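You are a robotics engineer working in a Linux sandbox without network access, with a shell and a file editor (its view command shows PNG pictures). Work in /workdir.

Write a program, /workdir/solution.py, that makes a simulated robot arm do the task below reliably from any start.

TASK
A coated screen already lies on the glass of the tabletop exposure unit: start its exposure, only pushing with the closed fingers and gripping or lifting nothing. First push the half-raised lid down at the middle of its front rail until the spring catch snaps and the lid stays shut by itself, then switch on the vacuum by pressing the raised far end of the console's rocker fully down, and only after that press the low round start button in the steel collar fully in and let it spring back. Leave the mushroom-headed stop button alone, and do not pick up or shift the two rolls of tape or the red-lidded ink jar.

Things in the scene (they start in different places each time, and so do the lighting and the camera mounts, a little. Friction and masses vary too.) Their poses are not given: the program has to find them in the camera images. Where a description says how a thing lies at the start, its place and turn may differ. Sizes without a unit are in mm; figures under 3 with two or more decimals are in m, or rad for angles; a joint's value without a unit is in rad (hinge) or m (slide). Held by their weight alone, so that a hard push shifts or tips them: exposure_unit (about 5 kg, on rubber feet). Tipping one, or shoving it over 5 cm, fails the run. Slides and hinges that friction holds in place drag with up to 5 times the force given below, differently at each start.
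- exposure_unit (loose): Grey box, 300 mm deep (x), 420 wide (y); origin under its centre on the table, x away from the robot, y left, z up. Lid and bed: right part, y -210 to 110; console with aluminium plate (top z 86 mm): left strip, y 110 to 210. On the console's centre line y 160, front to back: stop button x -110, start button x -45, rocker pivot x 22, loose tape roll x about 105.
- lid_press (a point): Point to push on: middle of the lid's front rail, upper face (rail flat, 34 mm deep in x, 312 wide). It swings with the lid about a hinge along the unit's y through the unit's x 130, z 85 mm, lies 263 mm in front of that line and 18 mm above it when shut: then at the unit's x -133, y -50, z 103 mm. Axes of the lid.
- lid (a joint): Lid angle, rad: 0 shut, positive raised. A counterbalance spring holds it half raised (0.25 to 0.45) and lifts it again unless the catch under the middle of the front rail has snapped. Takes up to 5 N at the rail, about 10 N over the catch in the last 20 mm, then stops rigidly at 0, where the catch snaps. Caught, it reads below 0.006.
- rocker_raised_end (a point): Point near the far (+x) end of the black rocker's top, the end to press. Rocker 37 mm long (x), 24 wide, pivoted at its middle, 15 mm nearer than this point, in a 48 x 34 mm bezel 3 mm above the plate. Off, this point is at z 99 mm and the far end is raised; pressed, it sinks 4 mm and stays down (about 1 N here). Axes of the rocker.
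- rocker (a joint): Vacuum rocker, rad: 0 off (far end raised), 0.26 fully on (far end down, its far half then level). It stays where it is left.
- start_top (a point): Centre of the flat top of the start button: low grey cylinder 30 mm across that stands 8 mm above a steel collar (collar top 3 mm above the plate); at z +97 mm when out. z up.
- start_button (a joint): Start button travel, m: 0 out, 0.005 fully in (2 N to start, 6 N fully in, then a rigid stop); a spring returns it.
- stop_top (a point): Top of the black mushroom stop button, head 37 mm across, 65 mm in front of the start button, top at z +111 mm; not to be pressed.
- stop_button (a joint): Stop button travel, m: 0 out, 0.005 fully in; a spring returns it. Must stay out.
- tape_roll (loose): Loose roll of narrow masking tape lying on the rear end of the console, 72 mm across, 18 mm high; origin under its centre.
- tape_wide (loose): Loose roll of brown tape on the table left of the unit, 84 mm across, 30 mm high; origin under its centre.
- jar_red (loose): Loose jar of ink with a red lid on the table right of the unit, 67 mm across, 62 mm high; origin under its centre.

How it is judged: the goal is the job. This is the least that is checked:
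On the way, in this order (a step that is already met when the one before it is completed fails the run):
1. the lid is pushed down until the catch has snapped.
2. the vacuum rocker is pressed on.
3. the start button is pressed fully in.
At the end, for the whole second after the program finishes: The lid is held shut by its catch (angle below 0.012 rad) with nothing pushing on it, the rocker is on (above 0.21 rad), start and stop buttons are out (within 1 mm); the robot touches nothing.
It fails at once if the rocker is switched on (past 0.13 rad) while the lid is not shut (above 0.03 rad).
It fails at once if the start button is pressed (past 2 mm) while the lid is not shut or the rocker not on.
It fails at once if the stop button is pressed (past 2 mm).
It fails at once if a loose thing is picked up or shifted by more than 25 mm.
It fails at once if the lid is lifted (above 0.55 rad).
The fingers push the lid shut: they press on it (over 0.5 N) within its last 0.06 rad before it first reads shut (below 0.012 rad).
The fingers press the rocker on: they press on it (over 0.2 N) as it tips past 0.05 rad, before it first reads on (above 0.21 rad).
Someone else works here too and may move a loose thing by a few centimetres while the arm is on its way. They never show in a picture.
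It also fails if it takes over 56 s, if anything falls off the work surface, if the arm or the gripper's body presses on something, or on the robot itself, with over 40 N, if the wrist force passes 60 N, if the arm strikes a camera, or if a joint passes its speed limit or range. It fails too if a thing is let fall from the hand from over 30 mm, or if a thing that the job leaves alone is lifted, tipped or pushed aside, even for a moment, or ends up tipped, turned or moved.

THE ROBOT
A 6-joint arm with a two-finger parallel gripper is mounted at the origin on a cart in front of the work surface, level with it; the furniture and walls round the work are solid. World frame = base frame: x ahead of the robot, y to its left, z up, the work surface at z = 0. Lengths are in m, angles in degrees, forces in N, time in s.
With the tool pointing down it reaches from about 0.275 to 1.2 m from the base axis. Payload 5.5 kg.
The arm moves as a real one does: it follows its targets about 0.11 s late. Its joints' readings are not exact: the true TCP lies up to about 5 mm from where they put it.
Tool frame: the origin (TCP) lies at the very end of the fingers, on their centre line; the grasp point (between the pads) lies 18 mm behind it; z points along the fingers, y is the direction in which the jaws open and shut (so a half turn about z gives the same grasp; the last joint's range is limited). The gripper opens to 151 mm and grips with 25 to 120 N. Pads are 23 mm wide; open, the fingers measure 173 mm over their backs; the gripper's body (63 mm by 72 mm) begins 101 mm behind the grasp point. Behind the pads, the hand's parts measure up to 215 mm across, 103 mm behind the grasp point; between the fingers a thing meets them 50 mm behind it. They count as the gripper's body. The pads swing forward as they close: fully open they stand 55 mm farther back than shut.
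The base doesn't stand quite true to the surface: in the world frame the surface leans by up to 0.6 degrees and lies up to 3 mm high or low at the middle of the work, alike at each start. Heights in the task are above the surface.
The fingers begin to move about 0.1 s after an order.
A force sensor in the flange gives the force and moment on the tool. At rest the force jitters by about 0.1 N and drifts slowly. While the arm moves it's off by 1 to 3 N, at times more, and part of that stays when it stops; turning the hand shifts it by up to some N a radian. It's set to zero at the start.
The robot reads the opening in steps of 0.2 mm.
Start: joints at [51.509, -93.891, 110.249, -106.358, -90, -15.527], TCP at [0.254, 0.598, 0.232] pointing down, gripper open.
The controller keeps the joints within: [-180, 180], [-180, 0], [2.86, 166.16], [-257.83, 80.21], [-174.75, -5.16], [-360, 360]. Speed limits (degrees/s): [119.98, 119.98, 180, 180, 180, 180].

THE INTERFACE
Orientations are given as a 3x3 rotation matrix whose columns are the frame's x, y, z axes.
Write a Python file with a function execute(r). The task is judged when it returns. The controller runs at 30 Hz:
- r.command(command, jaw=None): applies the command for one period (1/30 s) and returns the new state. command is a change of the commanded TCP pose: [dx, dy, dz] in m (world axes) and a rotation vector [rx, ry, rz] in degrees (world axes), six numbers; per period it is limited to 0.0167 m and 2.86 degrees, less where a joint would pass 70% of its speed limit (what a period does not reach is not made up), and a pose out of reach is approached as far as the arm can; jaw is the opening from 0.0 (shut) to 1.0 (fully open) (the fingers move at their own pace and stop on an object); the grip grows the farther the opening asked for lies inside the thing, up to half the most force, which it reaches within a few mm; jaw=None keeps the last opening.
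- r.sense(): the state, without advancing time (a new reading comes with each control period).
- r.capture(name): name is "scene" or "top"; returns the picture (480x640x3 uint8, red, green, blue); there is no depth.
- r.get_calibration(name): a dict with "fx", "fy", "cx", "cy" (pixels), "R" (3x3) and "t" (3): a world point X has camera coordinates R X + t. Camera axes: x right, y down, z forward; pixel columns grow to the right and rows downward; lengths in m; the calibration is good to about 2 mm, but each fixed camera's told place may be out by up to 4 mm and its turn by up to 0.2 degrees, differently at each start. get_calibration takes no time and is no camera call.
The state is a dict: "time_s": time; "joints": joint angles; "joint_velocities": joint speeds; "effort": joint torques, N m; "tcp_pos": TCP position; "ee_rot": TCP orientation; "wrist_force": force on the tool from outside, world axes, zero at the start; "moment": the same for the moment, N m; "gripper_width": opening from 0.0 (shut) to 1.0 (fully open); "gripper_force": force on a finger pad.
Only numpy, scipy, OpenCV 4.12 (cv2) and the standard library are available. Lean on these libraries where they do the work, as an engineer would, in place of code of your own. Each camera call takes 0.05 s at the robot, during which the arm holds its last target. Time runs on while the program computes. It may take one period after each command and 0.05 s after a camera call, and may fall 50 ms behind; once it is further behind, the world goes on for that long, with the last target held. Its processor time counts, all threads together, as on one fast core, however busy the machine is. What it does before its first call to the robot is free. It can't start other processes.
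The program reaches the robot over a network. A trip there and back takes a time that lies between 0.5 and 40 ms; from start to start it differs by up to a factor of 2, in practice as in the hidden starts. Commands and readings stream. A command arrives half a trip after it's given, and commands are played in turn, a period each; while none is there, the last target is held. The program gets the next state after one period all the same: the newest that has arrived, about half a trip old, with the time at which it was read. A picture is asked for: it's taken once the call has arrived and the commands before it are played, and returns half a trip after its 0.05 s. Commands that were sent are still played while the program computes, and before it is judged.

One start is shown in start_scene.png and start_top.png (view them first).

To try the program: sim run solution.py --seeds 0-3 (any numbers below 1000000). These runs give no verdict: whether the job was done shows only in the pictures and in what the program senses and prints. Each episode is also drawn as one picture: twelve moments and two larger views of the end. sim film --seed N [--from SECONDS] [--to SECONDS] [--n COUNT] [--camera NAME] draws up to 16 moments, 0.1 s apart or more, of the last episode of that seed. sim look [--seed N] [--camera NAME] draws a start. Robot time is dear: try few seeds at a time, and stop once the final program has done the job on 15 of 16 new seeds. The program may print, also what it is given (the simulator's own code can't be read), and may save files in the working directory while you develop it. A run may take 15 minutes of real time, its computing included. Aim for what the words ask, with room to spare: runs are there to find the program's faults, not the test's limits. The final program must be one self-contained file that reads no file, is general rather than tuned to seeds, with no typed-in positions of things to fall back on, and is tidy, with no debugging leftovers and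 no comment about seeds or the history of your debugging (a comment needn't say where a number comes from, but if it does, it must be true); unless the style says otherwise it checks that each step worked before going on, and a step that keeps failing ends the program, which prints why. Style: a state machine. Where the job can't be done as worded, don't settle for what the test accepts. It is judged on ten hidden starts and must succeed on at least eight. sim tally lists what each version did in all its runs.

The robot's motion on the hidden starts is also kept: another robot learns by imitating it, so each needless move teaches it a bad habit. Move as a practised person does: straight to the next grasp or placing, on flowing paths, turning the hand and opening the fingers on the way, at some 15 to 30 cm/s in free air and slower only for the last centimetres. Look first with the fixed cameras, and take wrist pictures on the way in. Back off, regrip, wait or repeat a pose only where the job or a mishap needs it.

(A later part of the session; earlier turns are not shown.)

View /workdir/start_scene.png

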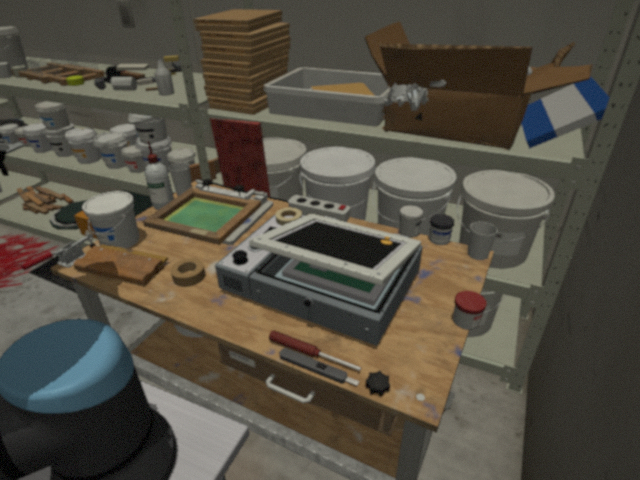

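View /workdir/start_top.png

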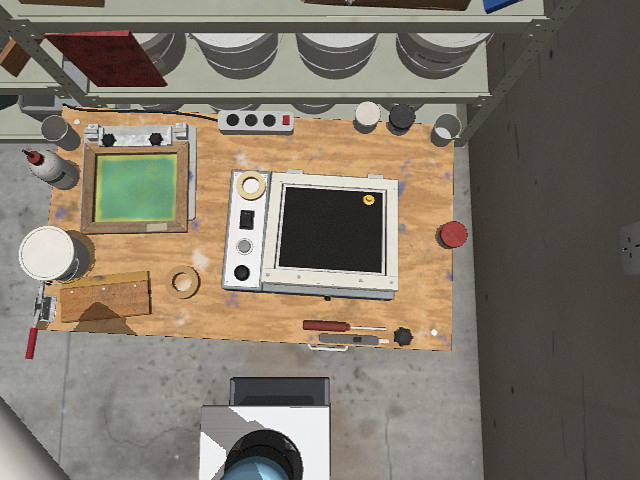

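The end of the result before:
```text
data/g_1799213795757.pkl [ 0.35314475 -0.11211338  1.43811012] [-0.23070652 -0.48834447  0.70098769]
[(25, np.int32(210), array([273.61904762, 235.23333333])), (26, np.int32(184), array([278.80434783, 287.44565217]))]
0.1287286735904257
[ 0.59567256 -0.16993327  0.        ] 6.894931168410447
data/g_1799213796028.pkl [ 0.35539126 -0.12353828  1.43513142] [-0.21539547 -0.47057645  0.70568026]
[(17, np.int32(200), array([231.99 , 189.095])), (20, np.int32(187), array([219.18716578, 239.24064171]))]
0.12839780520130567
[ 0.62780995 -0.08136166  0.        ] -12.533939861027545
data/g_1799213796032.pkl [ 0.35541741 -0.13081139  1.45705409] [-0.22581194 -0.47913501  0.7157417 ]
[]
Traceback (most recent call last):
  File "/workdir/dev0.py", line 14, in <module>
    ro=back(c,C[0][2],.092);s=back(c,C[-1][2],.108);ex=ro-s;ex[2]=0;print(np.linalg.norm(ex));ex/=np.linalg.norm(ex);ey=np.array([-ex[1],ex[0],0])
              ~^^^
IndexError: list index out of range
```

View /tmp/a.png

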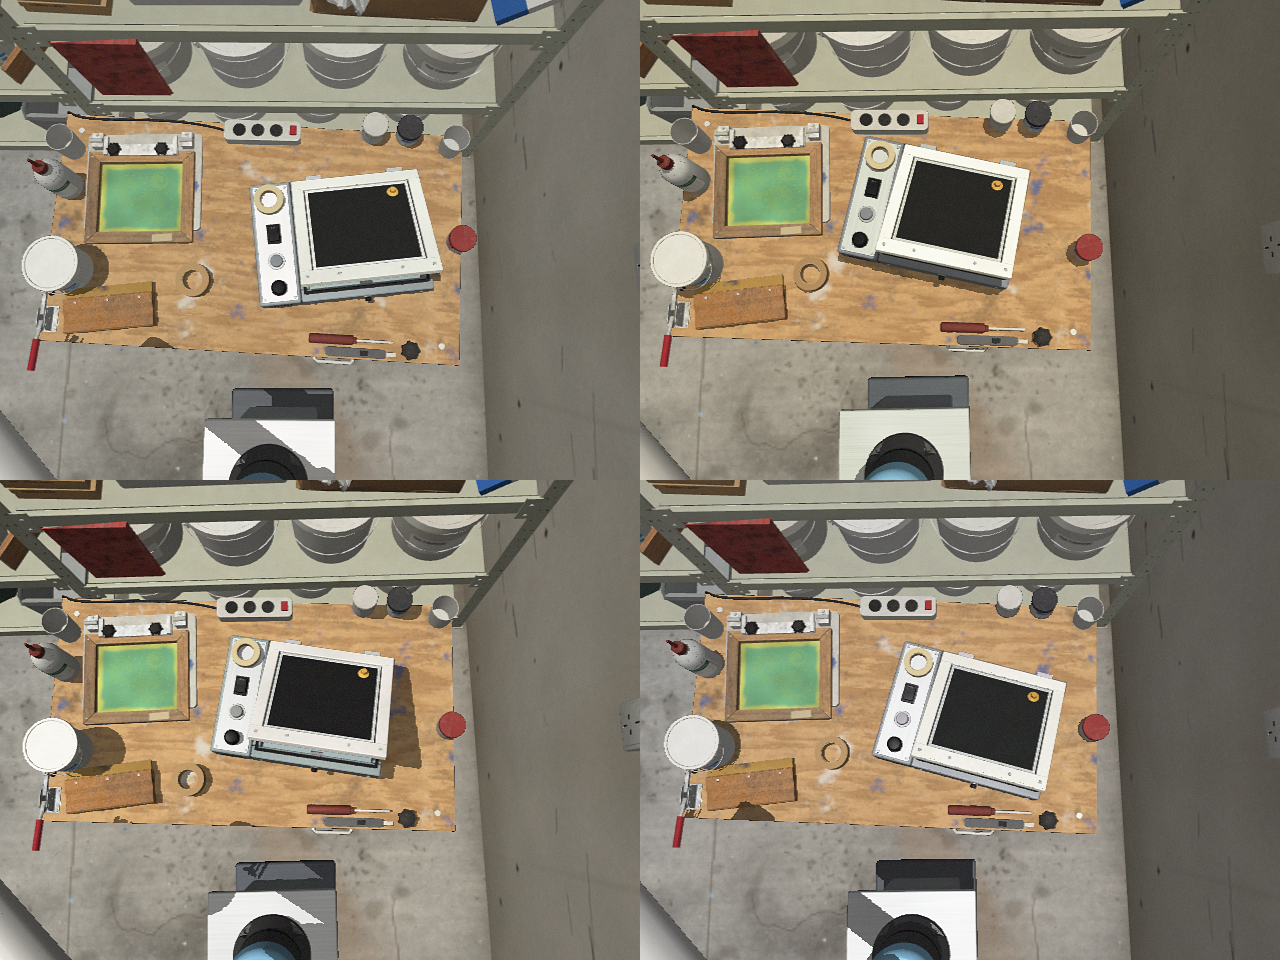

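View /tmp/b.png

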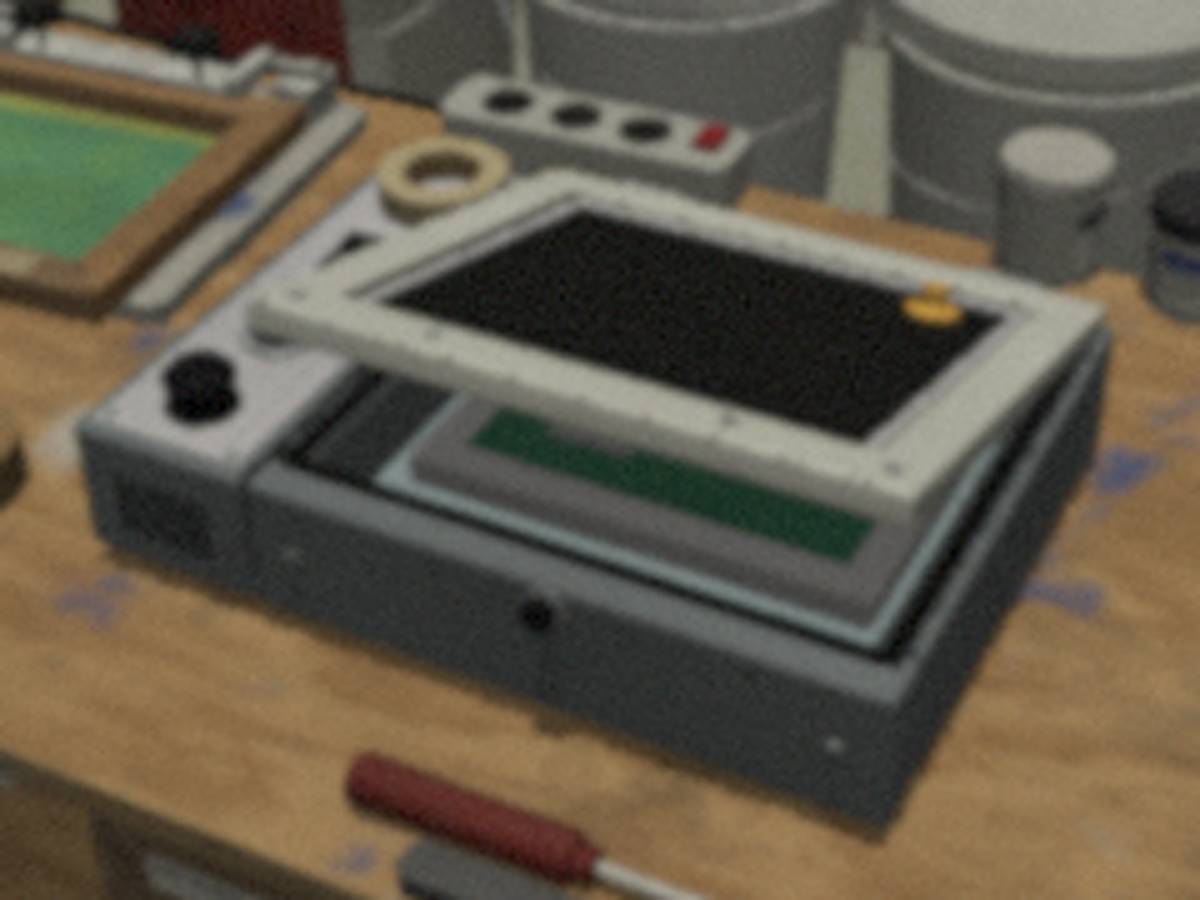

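```bash
cd /workdir; python3 -c "
import pickle,glob,cv2,numpy as np
D=[pickle.load(open(f,'rb')) for f in sorted(glob.glob('data/g_*.pkl'))]
cv2.imwrite('/tmp/a.png',np.vstack([np.hstack([d[k][0] for d in D[i:i+2]]) for k in ('top','scene') for i in (0,2)])[...,::-1])"
```

View /tmp/a.png

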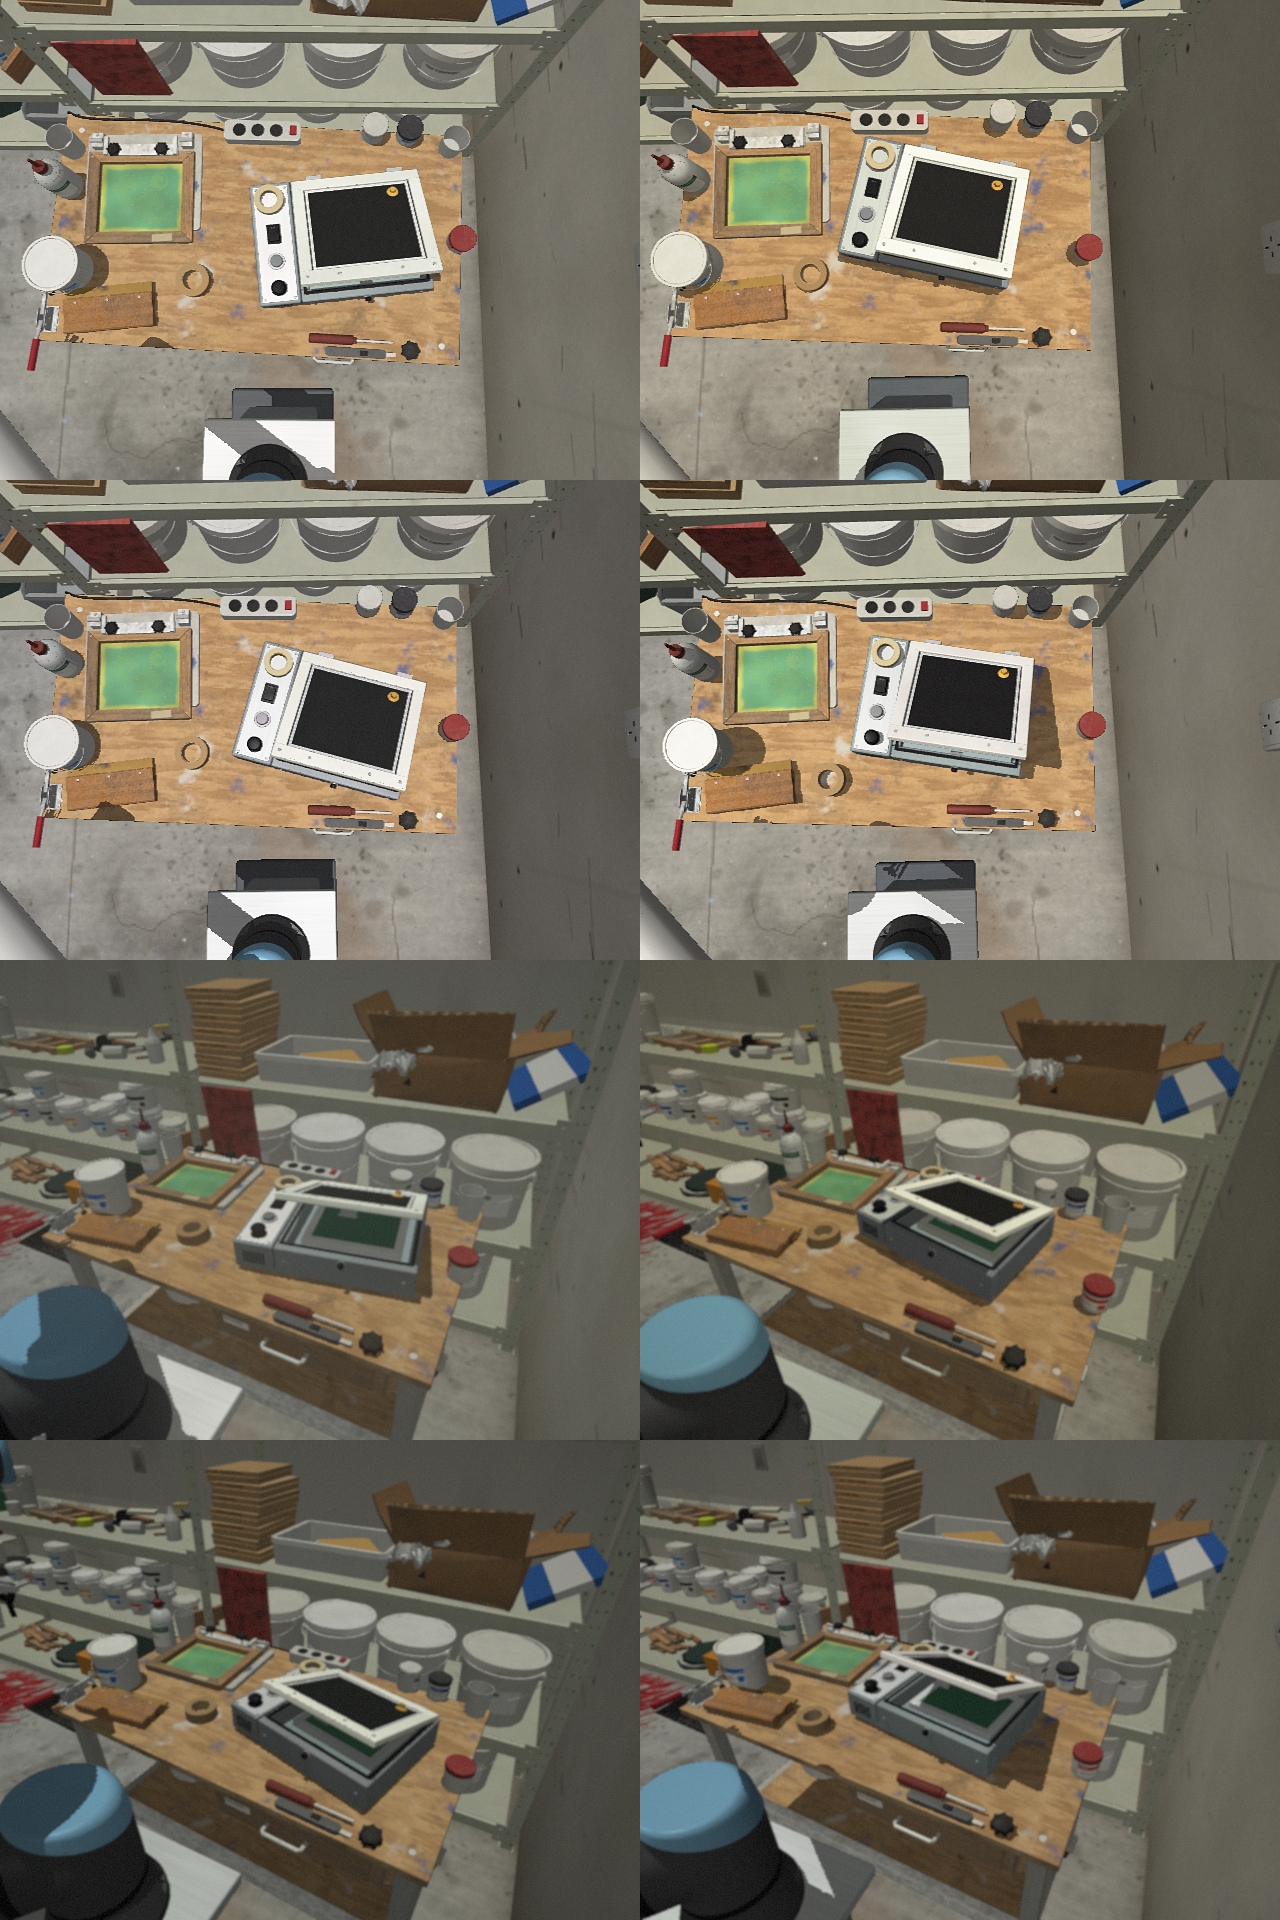

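```bash
cd /workdir; sed -i 's/g<75/g<95/; s/150<st/110<st/; s/170<ce/180<ce/' dev0.py; python3 dev0.py
```

View /tmp/a.png

View /tmp/b.png

```text
data/g_1799213795757.pkl [ 0.35314475 -0.11211338  1.43811012] [-0.23070652 -0.48834447  0.70098769]
[(64, np.int32(238), array([273.70168067, 234.18907563])), (70, np.int32(187), array([278.89839572, 287.43850267]))]
0.13127190276573114
[ 0.59541851 -0.17039375  0.        ] 6.7881287039609495
data/g_1799213796028.pkl [ 0.35539126 -0.12353828  1.43513142] [-0.21539547 -0.47057645  0.70568026]
[(21, np.int32(252), array([232.38492063, 187.44047619])), (22, np.int32(193), array([219.15544041, 239.47150259]))]
0.13317571158704908
[ 0.6272705  -0.08128372  0.        ] -12.529604076219746
data/g_1799213796032.pkl [ 0.35541741 -0.13081139  1.45705409] [-0.22581194 -0.47913501  0.7157417 ]
[(51, np.int32(168), array([268.2797619 , 213.70238095])), (56, np.int32(157), array([253.87261146, 263.40127389]))]
0.12886425813724928
[ 0.57240963 -0.15548343  0.        ] -14.943952180005372
data/g_1799213796038.pkl [ 0.33993959 -0.13029361  1.46173629] [-0.23471879 -0.49033025  0.71155356]
[(28, np.int32(209), array([241.19617225, 206.23444976])), (31, np.int32(182), array([232.18131868, 256.92307692]))]
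0.13039969794066805
[ 0.61204385 -0.09530899  0.        ] -9.093158543764185
```

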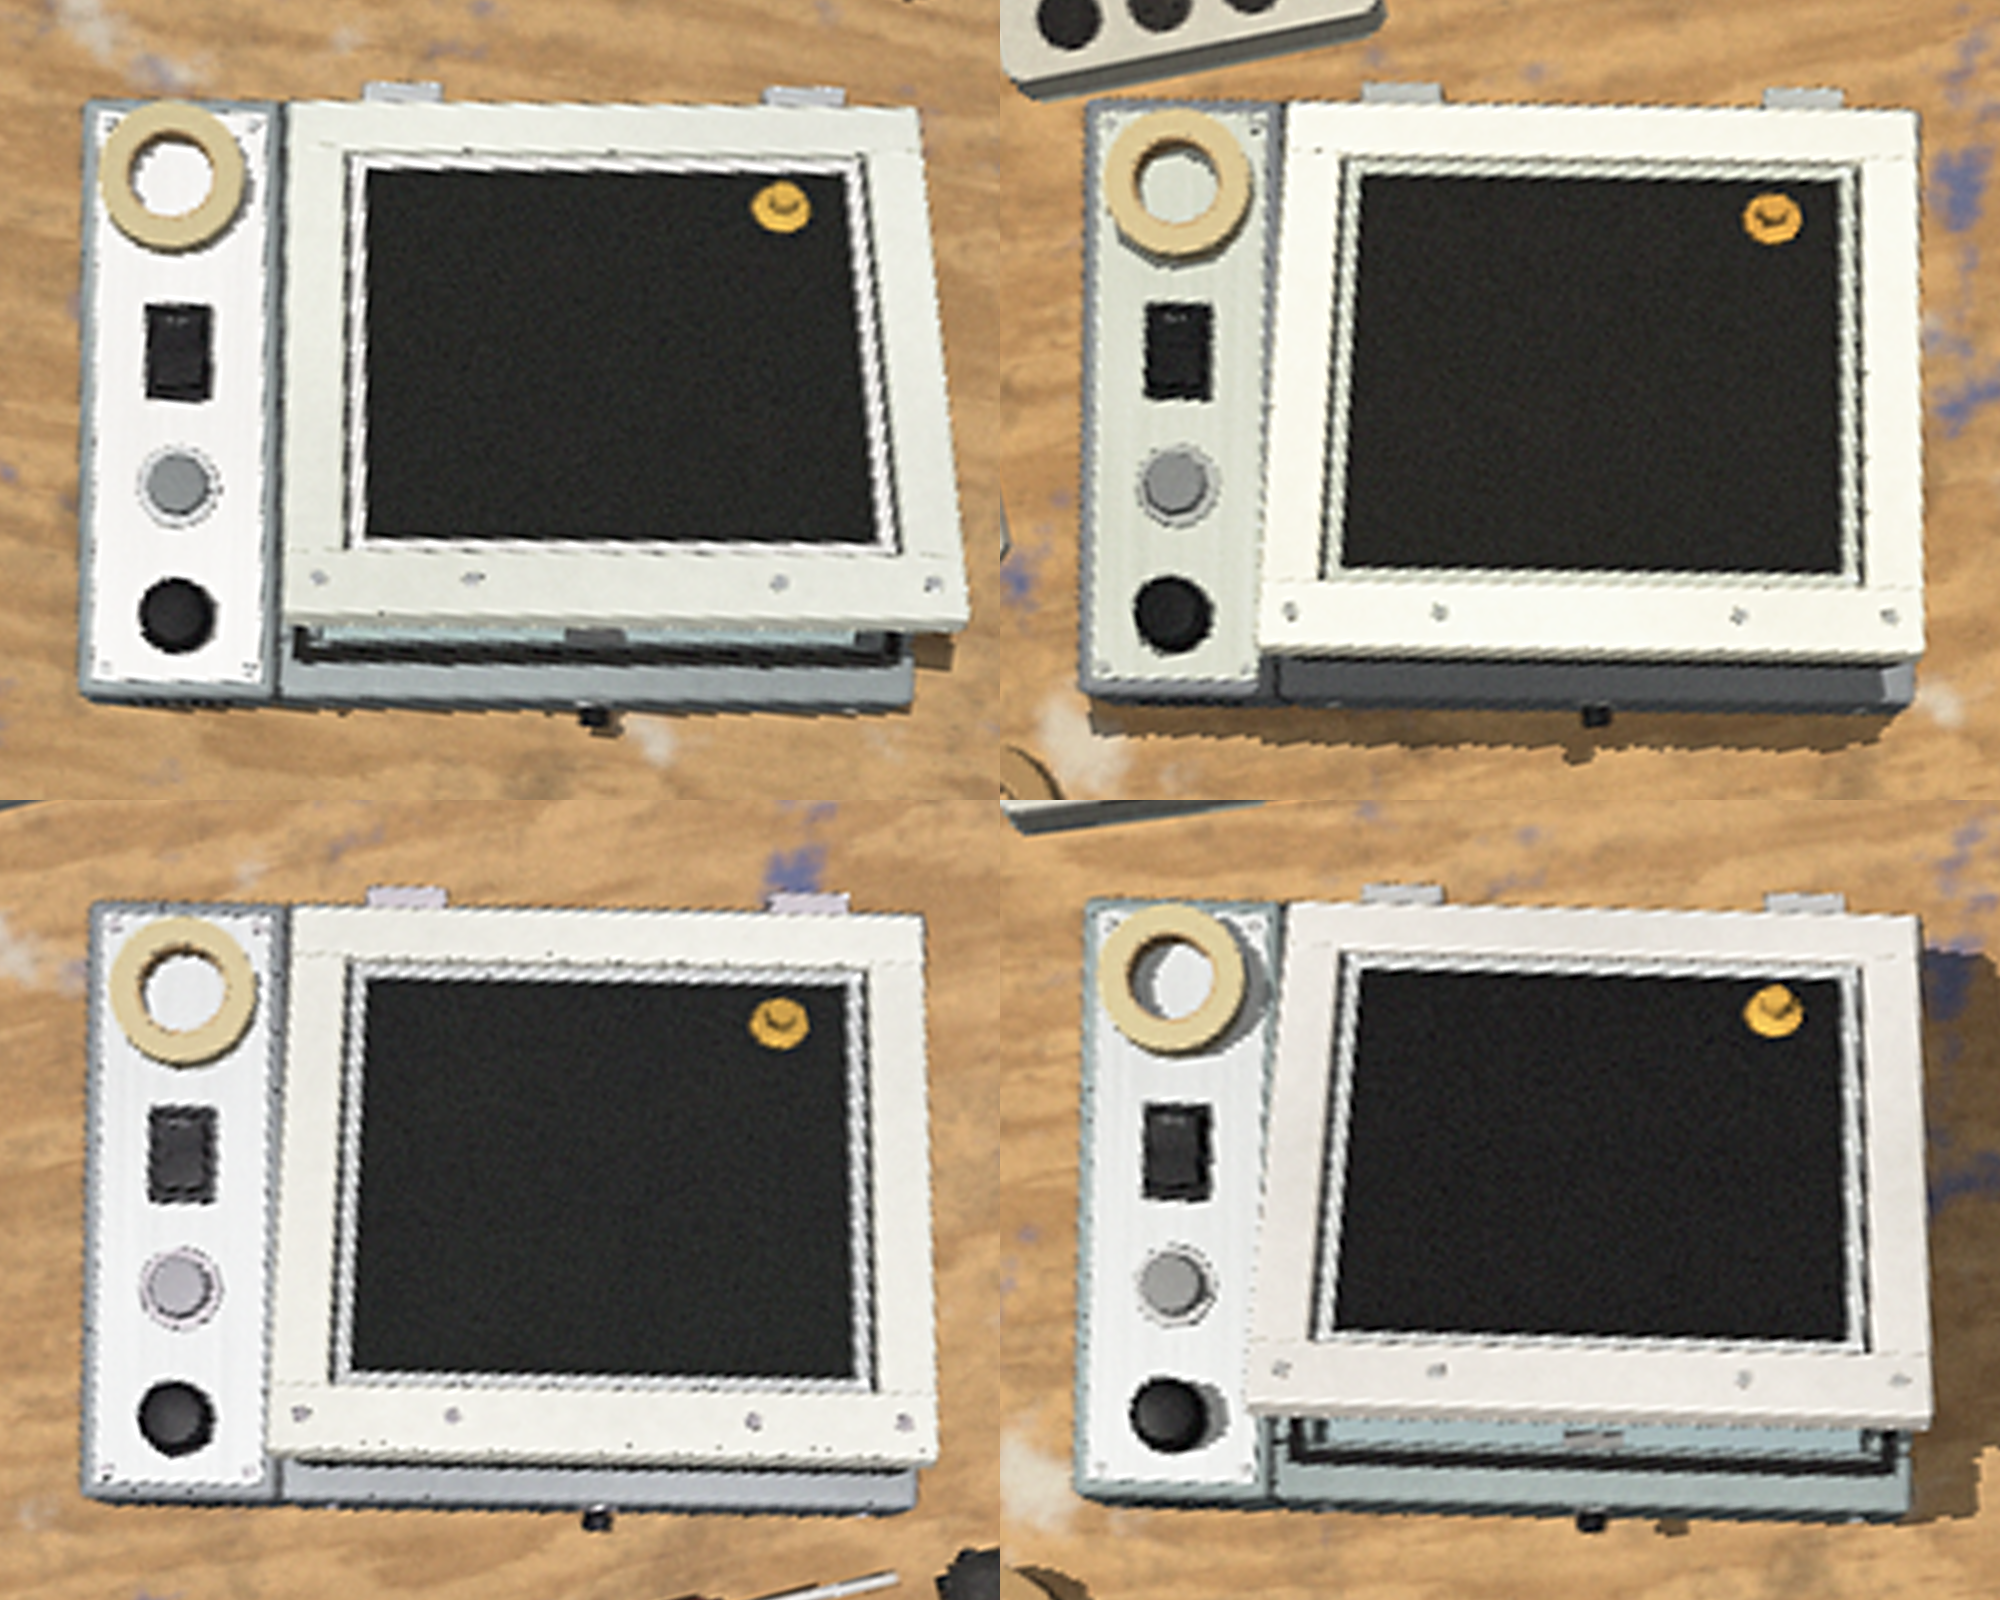

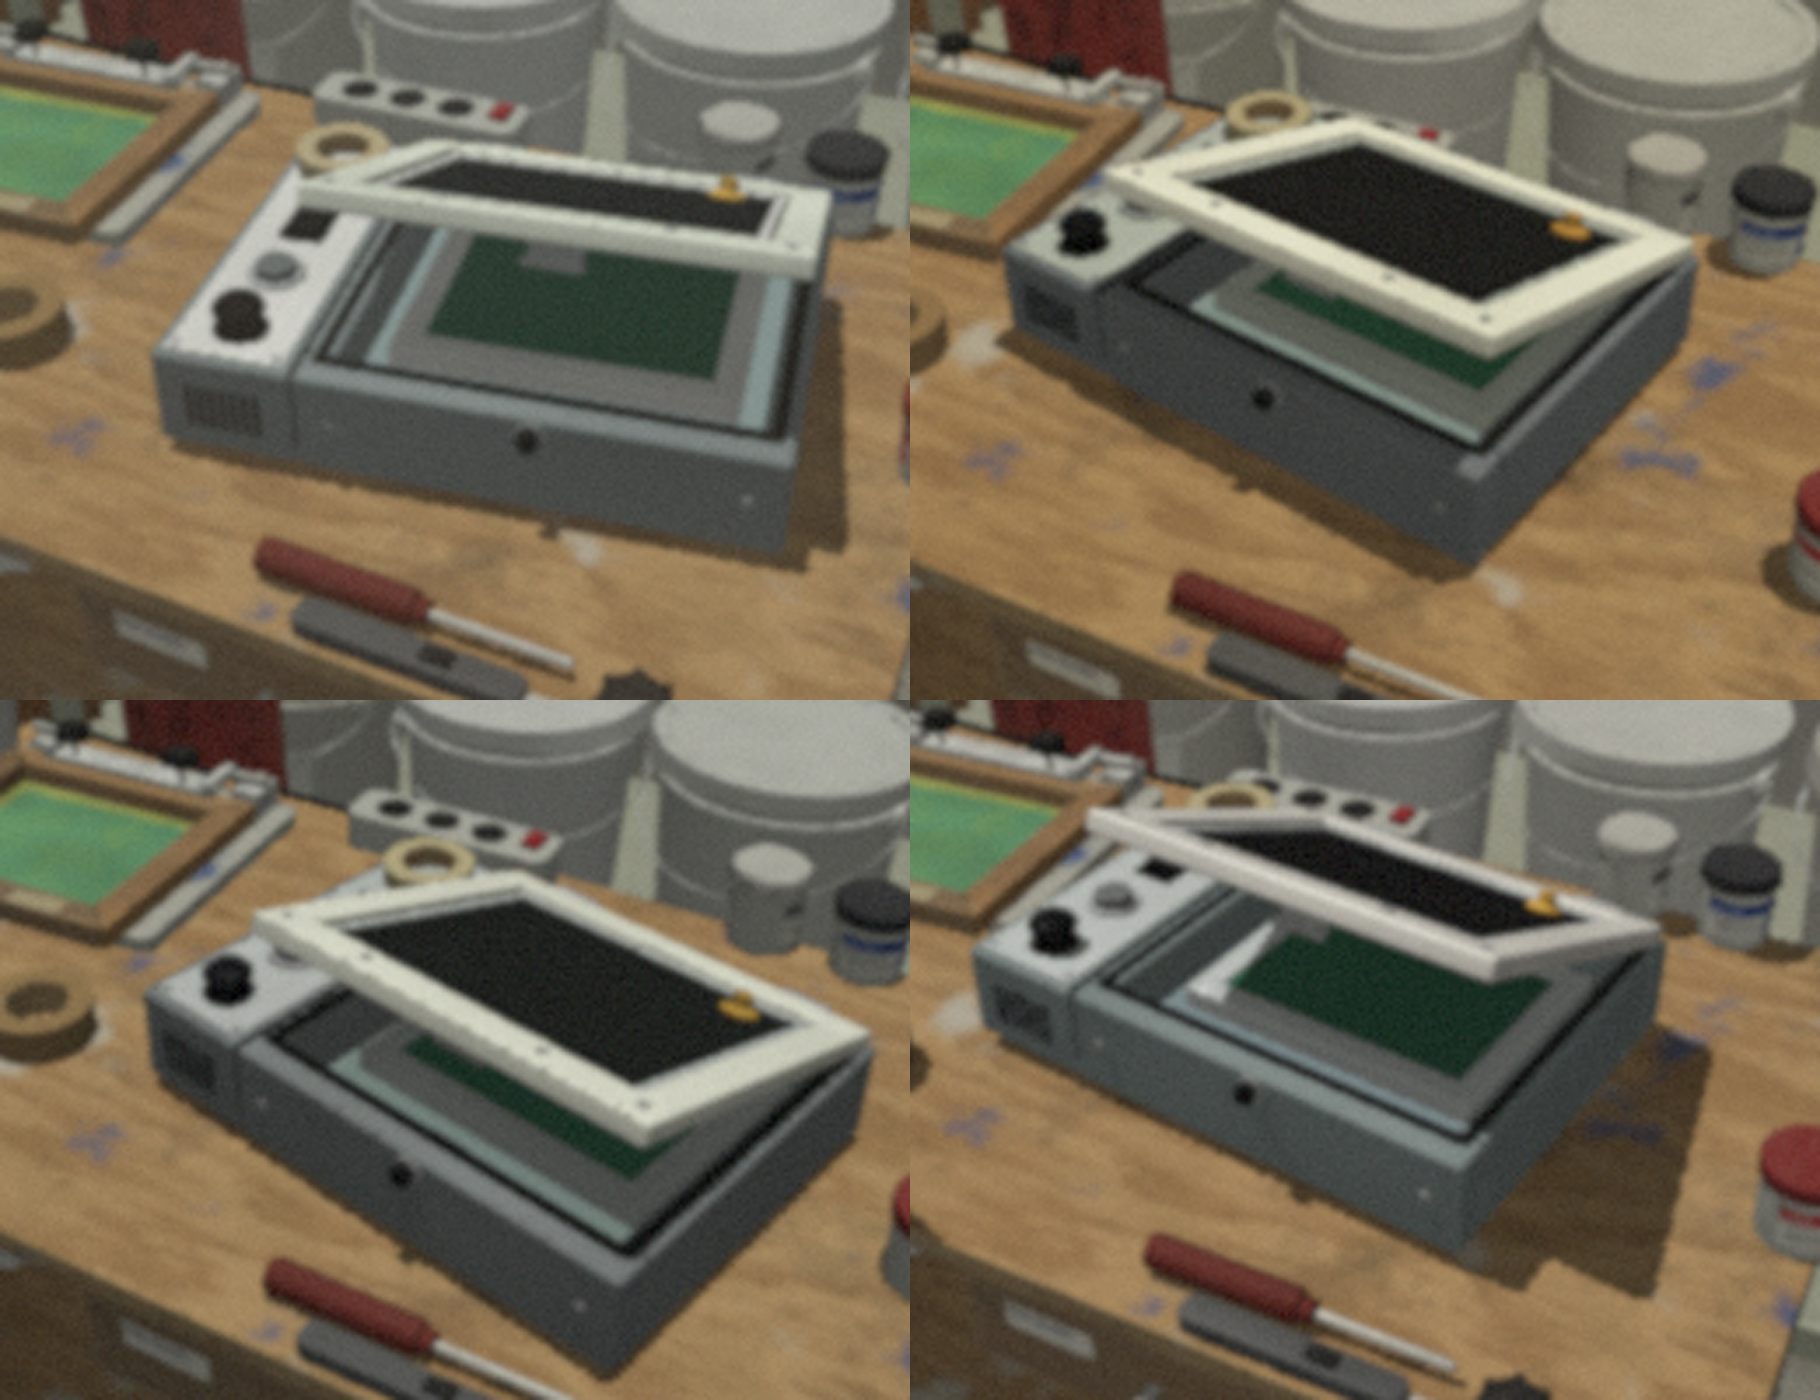

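```bash
cd /workdir; cat > dev1.py <<'E'
# bundle adjustment of the unstated model dimensions
import pickle,glob,cv2,sys,numpy as np
from scipy.optimize import least_squares
from scipy.spatial.transform import Rotation as Rot
from scipy.ndimage import map_coordinates
def proj(c,P):
    Q=P@c['R'].T+c['t'];return np.stack([c['fx']*Q[...,0]/Q[...,2]+c['cx'],c['fy']*Q[...,1]/Q[...,2]+c['cy']],-1)
G0=dict(bx0=-108,bx1=110,by0=-170,by1=70,bz=97,lx0=-150,lx1=148,ly0=-206,ly1=106,lzb=85,ux0=-150,uy0=-210,uy1=210,uzb=6,z=0,tx=0,ty=0,sx0=-112,sy0=-174,sx1=110,sy1=70)
def edges(g,cam):
    E=[]
    def seg(a,b,lid,ch,n=14,m=.08):
        a=np.array(a,float);b=np.array(b,float);t=np.linspace(m,1-m,n)[:,None];E.append((a+(b-a)*t,np.tile((b-a)/np.linalg.norm(b-a),(n,1)),lid,ch))
    # the channel rises toward the left of the direction of travel as seen by the camera
    def rect(x0,x1,y0,y1,z,lid,ch,n,m=.1):
        c=[(x0,y0,z),(x0,y1,z),(x1,y1,z),(x1,y0,z)]
        for i in range(4):seg(c[i],c[(i+1)%4],lid,ch,n,m)
    def circ(x,y,z,r,ch,n,a0=0,a1=2*np.pi):
        a=np.linspace(a0,a1,n,endpoint=False);E.append((np.c_[x+r*np.cos(a),y-r*np.sin(a),z+0*a],np.c_[-np.sin(a),-np.cos(a),0*a],0,ch))
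    if cam=='top':
        rect(g['bx0'],g['bx1'],g['by0'],g['by1'],g['bz'],1,0,16)
        rect(-2,46,143,177,89,0,0,5,.2)
        circ(-110,160,106,18.5,0,16)
        seg((g['lx0'],g['ly0'],103),(g['lx1'],g['ly0'],103),1,2)
        seg((g['lx1'],g['ly0'],103),(g['lx1'],g['ly1'],103),1,2)
        seg((-150,g['uy1'],82),(150,g['uy1'],82),0,1)
    else:
        seg((g['sx1'],g['sy1'],g['bz']),(g['sx1'],g['by0'],g['bz']),1,0)
        seg((g['bx0'],g['sy1'],g['bz']),(g['bx1'],g['sy1'],g['bz']),1,0,m=.2)
        seg((g['sx0'],g['by0'],103),(g['sx0'],g['by1'],103),1,0)
        seg((g['lx0'],g['ly1']-60,g['lzb']),(g['lx0'],g['ly0'],g['lzb']),1,0)
        seg((g['lx0'],g['ly0'],g['lzb']),(60,g['ly0'],g['lzb']),1,0)
        seg((g['lx1'],g['ly0'],103),(g['lx1'],g['ly1'],103),1,2)
        seg((g['ux0'],g['uy0'],g['uzb']),(g['ux0'],g['uy1'],g['uzb']),0,1)
        seg((150,g['uy0'],g['uzb']),(g['ux0'],g['uy0'],g['uzb']),0,1)
        seg((-150,g['uy1'],82),(0,g['uy1'],82),0,1,8)
        circ(-110,160,107,18.5,0,8,-np.pi/2,np.pi/2)
    return np.vstack([e[0] for e in E])/1e3,np.vstack([e[1] for e in E]),np.concatenate([[e[2]]*len(e[0]) for e in E])>0,np.concatenate([[e[3]]*len(e[0]) for e in E]),np.concatenate([[i]*len(e[0]) for i,e in enumerate(E)])
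H=np.array([.13,0,.085])
def world(P,lid,p,g):
    P=P.copy();P[lid]=Rot.from_rotvec([0,p[3],0]).apply(P[lid]-H)+H
    return (Rot.from_rotvec([g['tx']/1e3,g['ty']/1e3,0])*Rot.from_rotvec([0,0,p[2]])).apply(P)+[p[0],p[1],g['z']/1e3+(g['tx']*(p[1]+.12)-g['ty']*(p[0]-.6))/1e3]
def cam(c,e):
    c=dict(c);o=-c['R'].T@c['t']+e[:3]/1e3;c['R']=Rot.from_rotvec(e[3:]/1e3).as_matrix()@c['R'];c['t']=-c['R']@o;return c
def chans(im):
    f=cv2.GaussianBlur(im.astype(np.float32),(0,0),.7);w=200*(f[...,0]-f[...,2])/(f[...,0]+f[...,2]+20);return [f.mean(2),w,f[...,2]*1.0]
def match(ch,c,p,g,name,k):
    P,T,lid,cn,_=edges(g,name);u=proj(c,world(P,lid,p,g));t=proj(c,world(P+T*1e-3,lid,p,g))-u;t/=np.linalg.norm(t,axis=1)[:,None];n=np.c_[t[:,1],-t[:,0]]
    s=np.arange(-k,k+.1,.25);q=u[:,None]+n[:,None]*s[:,None];v=np.zeros(q.shape[:2])
    for i in range(3):
        f=lambda d:sum(map_coordinates(ch[i],(q+d*n[:,None]+a*t[:,None])[cn==i].transpose(2,0,1)[::-1],order=1) for a in(-1,0,1))/3
        v[cn==i]=f(.6)-f(-.6)
    j=v.argmax(1);ok=(v.max(1)>5)&(j>0)&(j<len(s)-1)
    return q[np.arange(len(j)),j],n,ok
if __name__=='__main__':
    D=[pickle.load(open(f,'rb')) for f in sorted(glob.glob('data/g_*.pkl'))]
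    p0=[[.595,-.170,.118,.43],[.627,-.081,-.21,.3],[.572,-.155,-.27,.29],[.612,-.095,-.17,.44]]
    keys=list(G0);x=np.r_[[G0[k] for k in keys],np.concatenate([np.r_[p,np.zeros(12)] for p in p0])]
    CH=[{n:chans(d[n][0]) for n in('top','scene')} for d in D];x0=x.copy();K=len(keys)
    def each(x):
        g=dict(zip(keys,x[:K]))
        for i,d in enumerate(D):
            y=x[K+16*i:K+16*i+16]
            for j,n in enumerate(('top','scene')):yield i,n,g,y[:4],y[4+6*j:10+6*j],cam(d[n][1],y[4+6*j:10+6*j])
    for k in(7,5,3,2,2):
        M=[match(CH[i][n],c,p,g,n,k) for i,n,g,p,e,c in each(x)]
        def res(x,sp=False):
            R=[]
            for (i,n,g,p,e,c),(q,nn,ok) in zip(each(x),M):
                P,T,lid,cn,id_=edges(g,n);r=((proj(c,world(P,lid,p,g))-q)*nn).sum(1)
                if sp:print(i,n,np.round([np.median(r[(id_==a)]) for a in range(id_.max()+1)],1),ok.mean().round(2),p.round(4),e.round(1))
                r=r*ok/.5;R+=[np.sign(r)*np.sqrt(np.log1p(r*r)),e/np.r_[[2.3]*3,[2]*3]]
            return np.concatenate(R+[(x[:K]-x0[:K])/4])
        x=least_squares(res,x,x_scale='jac',max_nfev=15).x
    res(x,True);print(dict(zip(keys,x[:K].round(1).tolist())))
    O=[]
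    for i,n,g,p,e,c in each(x):
        P,T,lid,cn,_=edges(g,n);u=proj(c,world(P,lid,p,g));im=cv2.resize(D[i][n][0][150:370,200:450],None,fx=4,fy=4,interpolation=cv2.INTER_CUBIC)
        for a in u:cv2.circle(im,tuple(((a-[200,150]+.5)*4).astype(int).tolist()),2,(255,0,0),-1)
        O.append(im)
    cv2.imwrite('/tmp/a.png',np.vstack([np.hstack(O[:2]),np.hstack(O[2:4])])[...,::-1])
E
python3 dev1.py
```

View /tmp/a.png

```text
0 top [ 0.   0.1 -0.   0.  -0.  -0.   0.   0.5 -0.  -0.  -1.   0. ] 0.94 [ 0.5889 -0.1718  0.1089  0.4257] [-2.4 -0.8 -0.3  2.7 -1.  -0.6]
0 scene [-0.   0.1 -0.   0.   0.   0.2 -0.  -0.  -0.2  0.2] 0.99 [ 0.5889 -0.1718  0.1089  0.4257] [ 2.4  0.8 -1.7  0.6 -0.4  1.3]
1 top [ 0.  -0.  -0.   0.   0.  -0.  -0.3  0.3 -0.3  0.  -1.1  0. ] 0.94 [ 0.6298 -0.0816 -0.2294  0.2923] [ 1.5 -0.8  0.5 -1.  -0.1 -0.2]
1 scene [ 0.   0.   0.  -0.  -2.  -0.5  0.  -0.  -1.3 -0. ] 0.88 [ 0.6298 -0.0816 -0.2294  0.2923] [-1.5  0.8  1.5 -1.1  0.2  1.6]
2 top [ 0.  -0.   0.   0.  -0.  -0.2 -0.2  0.2 -0.   0.  -0.5  0. ] 0.94 [ 0.5694 -0.1517 -0.275   0.3194] [ 0.2  1.6 -0.9  0.2  1.9 -0.1]
2 scene [-0.  -0.  -0.   0.  -2.   0.  -0.  -0.  -0.3  0.1] 0.89 [ 0.5694 -0.1517 -0.275   0.3194] [-0.2 -1.6  0.8 -0.8 -1.   0. ]
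3 top [ 0.  -0.   0.   0.   0.   0.  -0.3  0.2 -0.  -0.1 -2.   0. ] 0.94 [ 0.6041 -0.0914 -0.178   0.4433] [-2.1  0.9 -0.7  2.5  0.7  0. ]
3 scene [-0.   0.  -0.   0.  -0.1  0.1 -0.   0.  -0.3  0.1] 0.9 [ 0.6041 -0.0914 -0.178   0.4433] [ 2.1 -0.9  0.7  0.1 -1.1 -0.4]
{'bx0': -107.4, 'bx1': 104.1, 'by0': -167.8, 'by1': 69.3, 'bz': 95.8, 'lx0': -145.7, 'lx1': 150.8, 'ly0': -204.4, 'ly1': 106.0, 'lzb': 87.8, 'ux0': -146.4, 'uy0': -209.8, 'uy1': 210.4, 'uzb': 13.0, 'z': 0.5, 'tx': 7.5, 'ty': -2.7, 'sx0': -112.0, 'sy0': -174.0, 'sx1': 111.2, 'sy1': 70.3}
```

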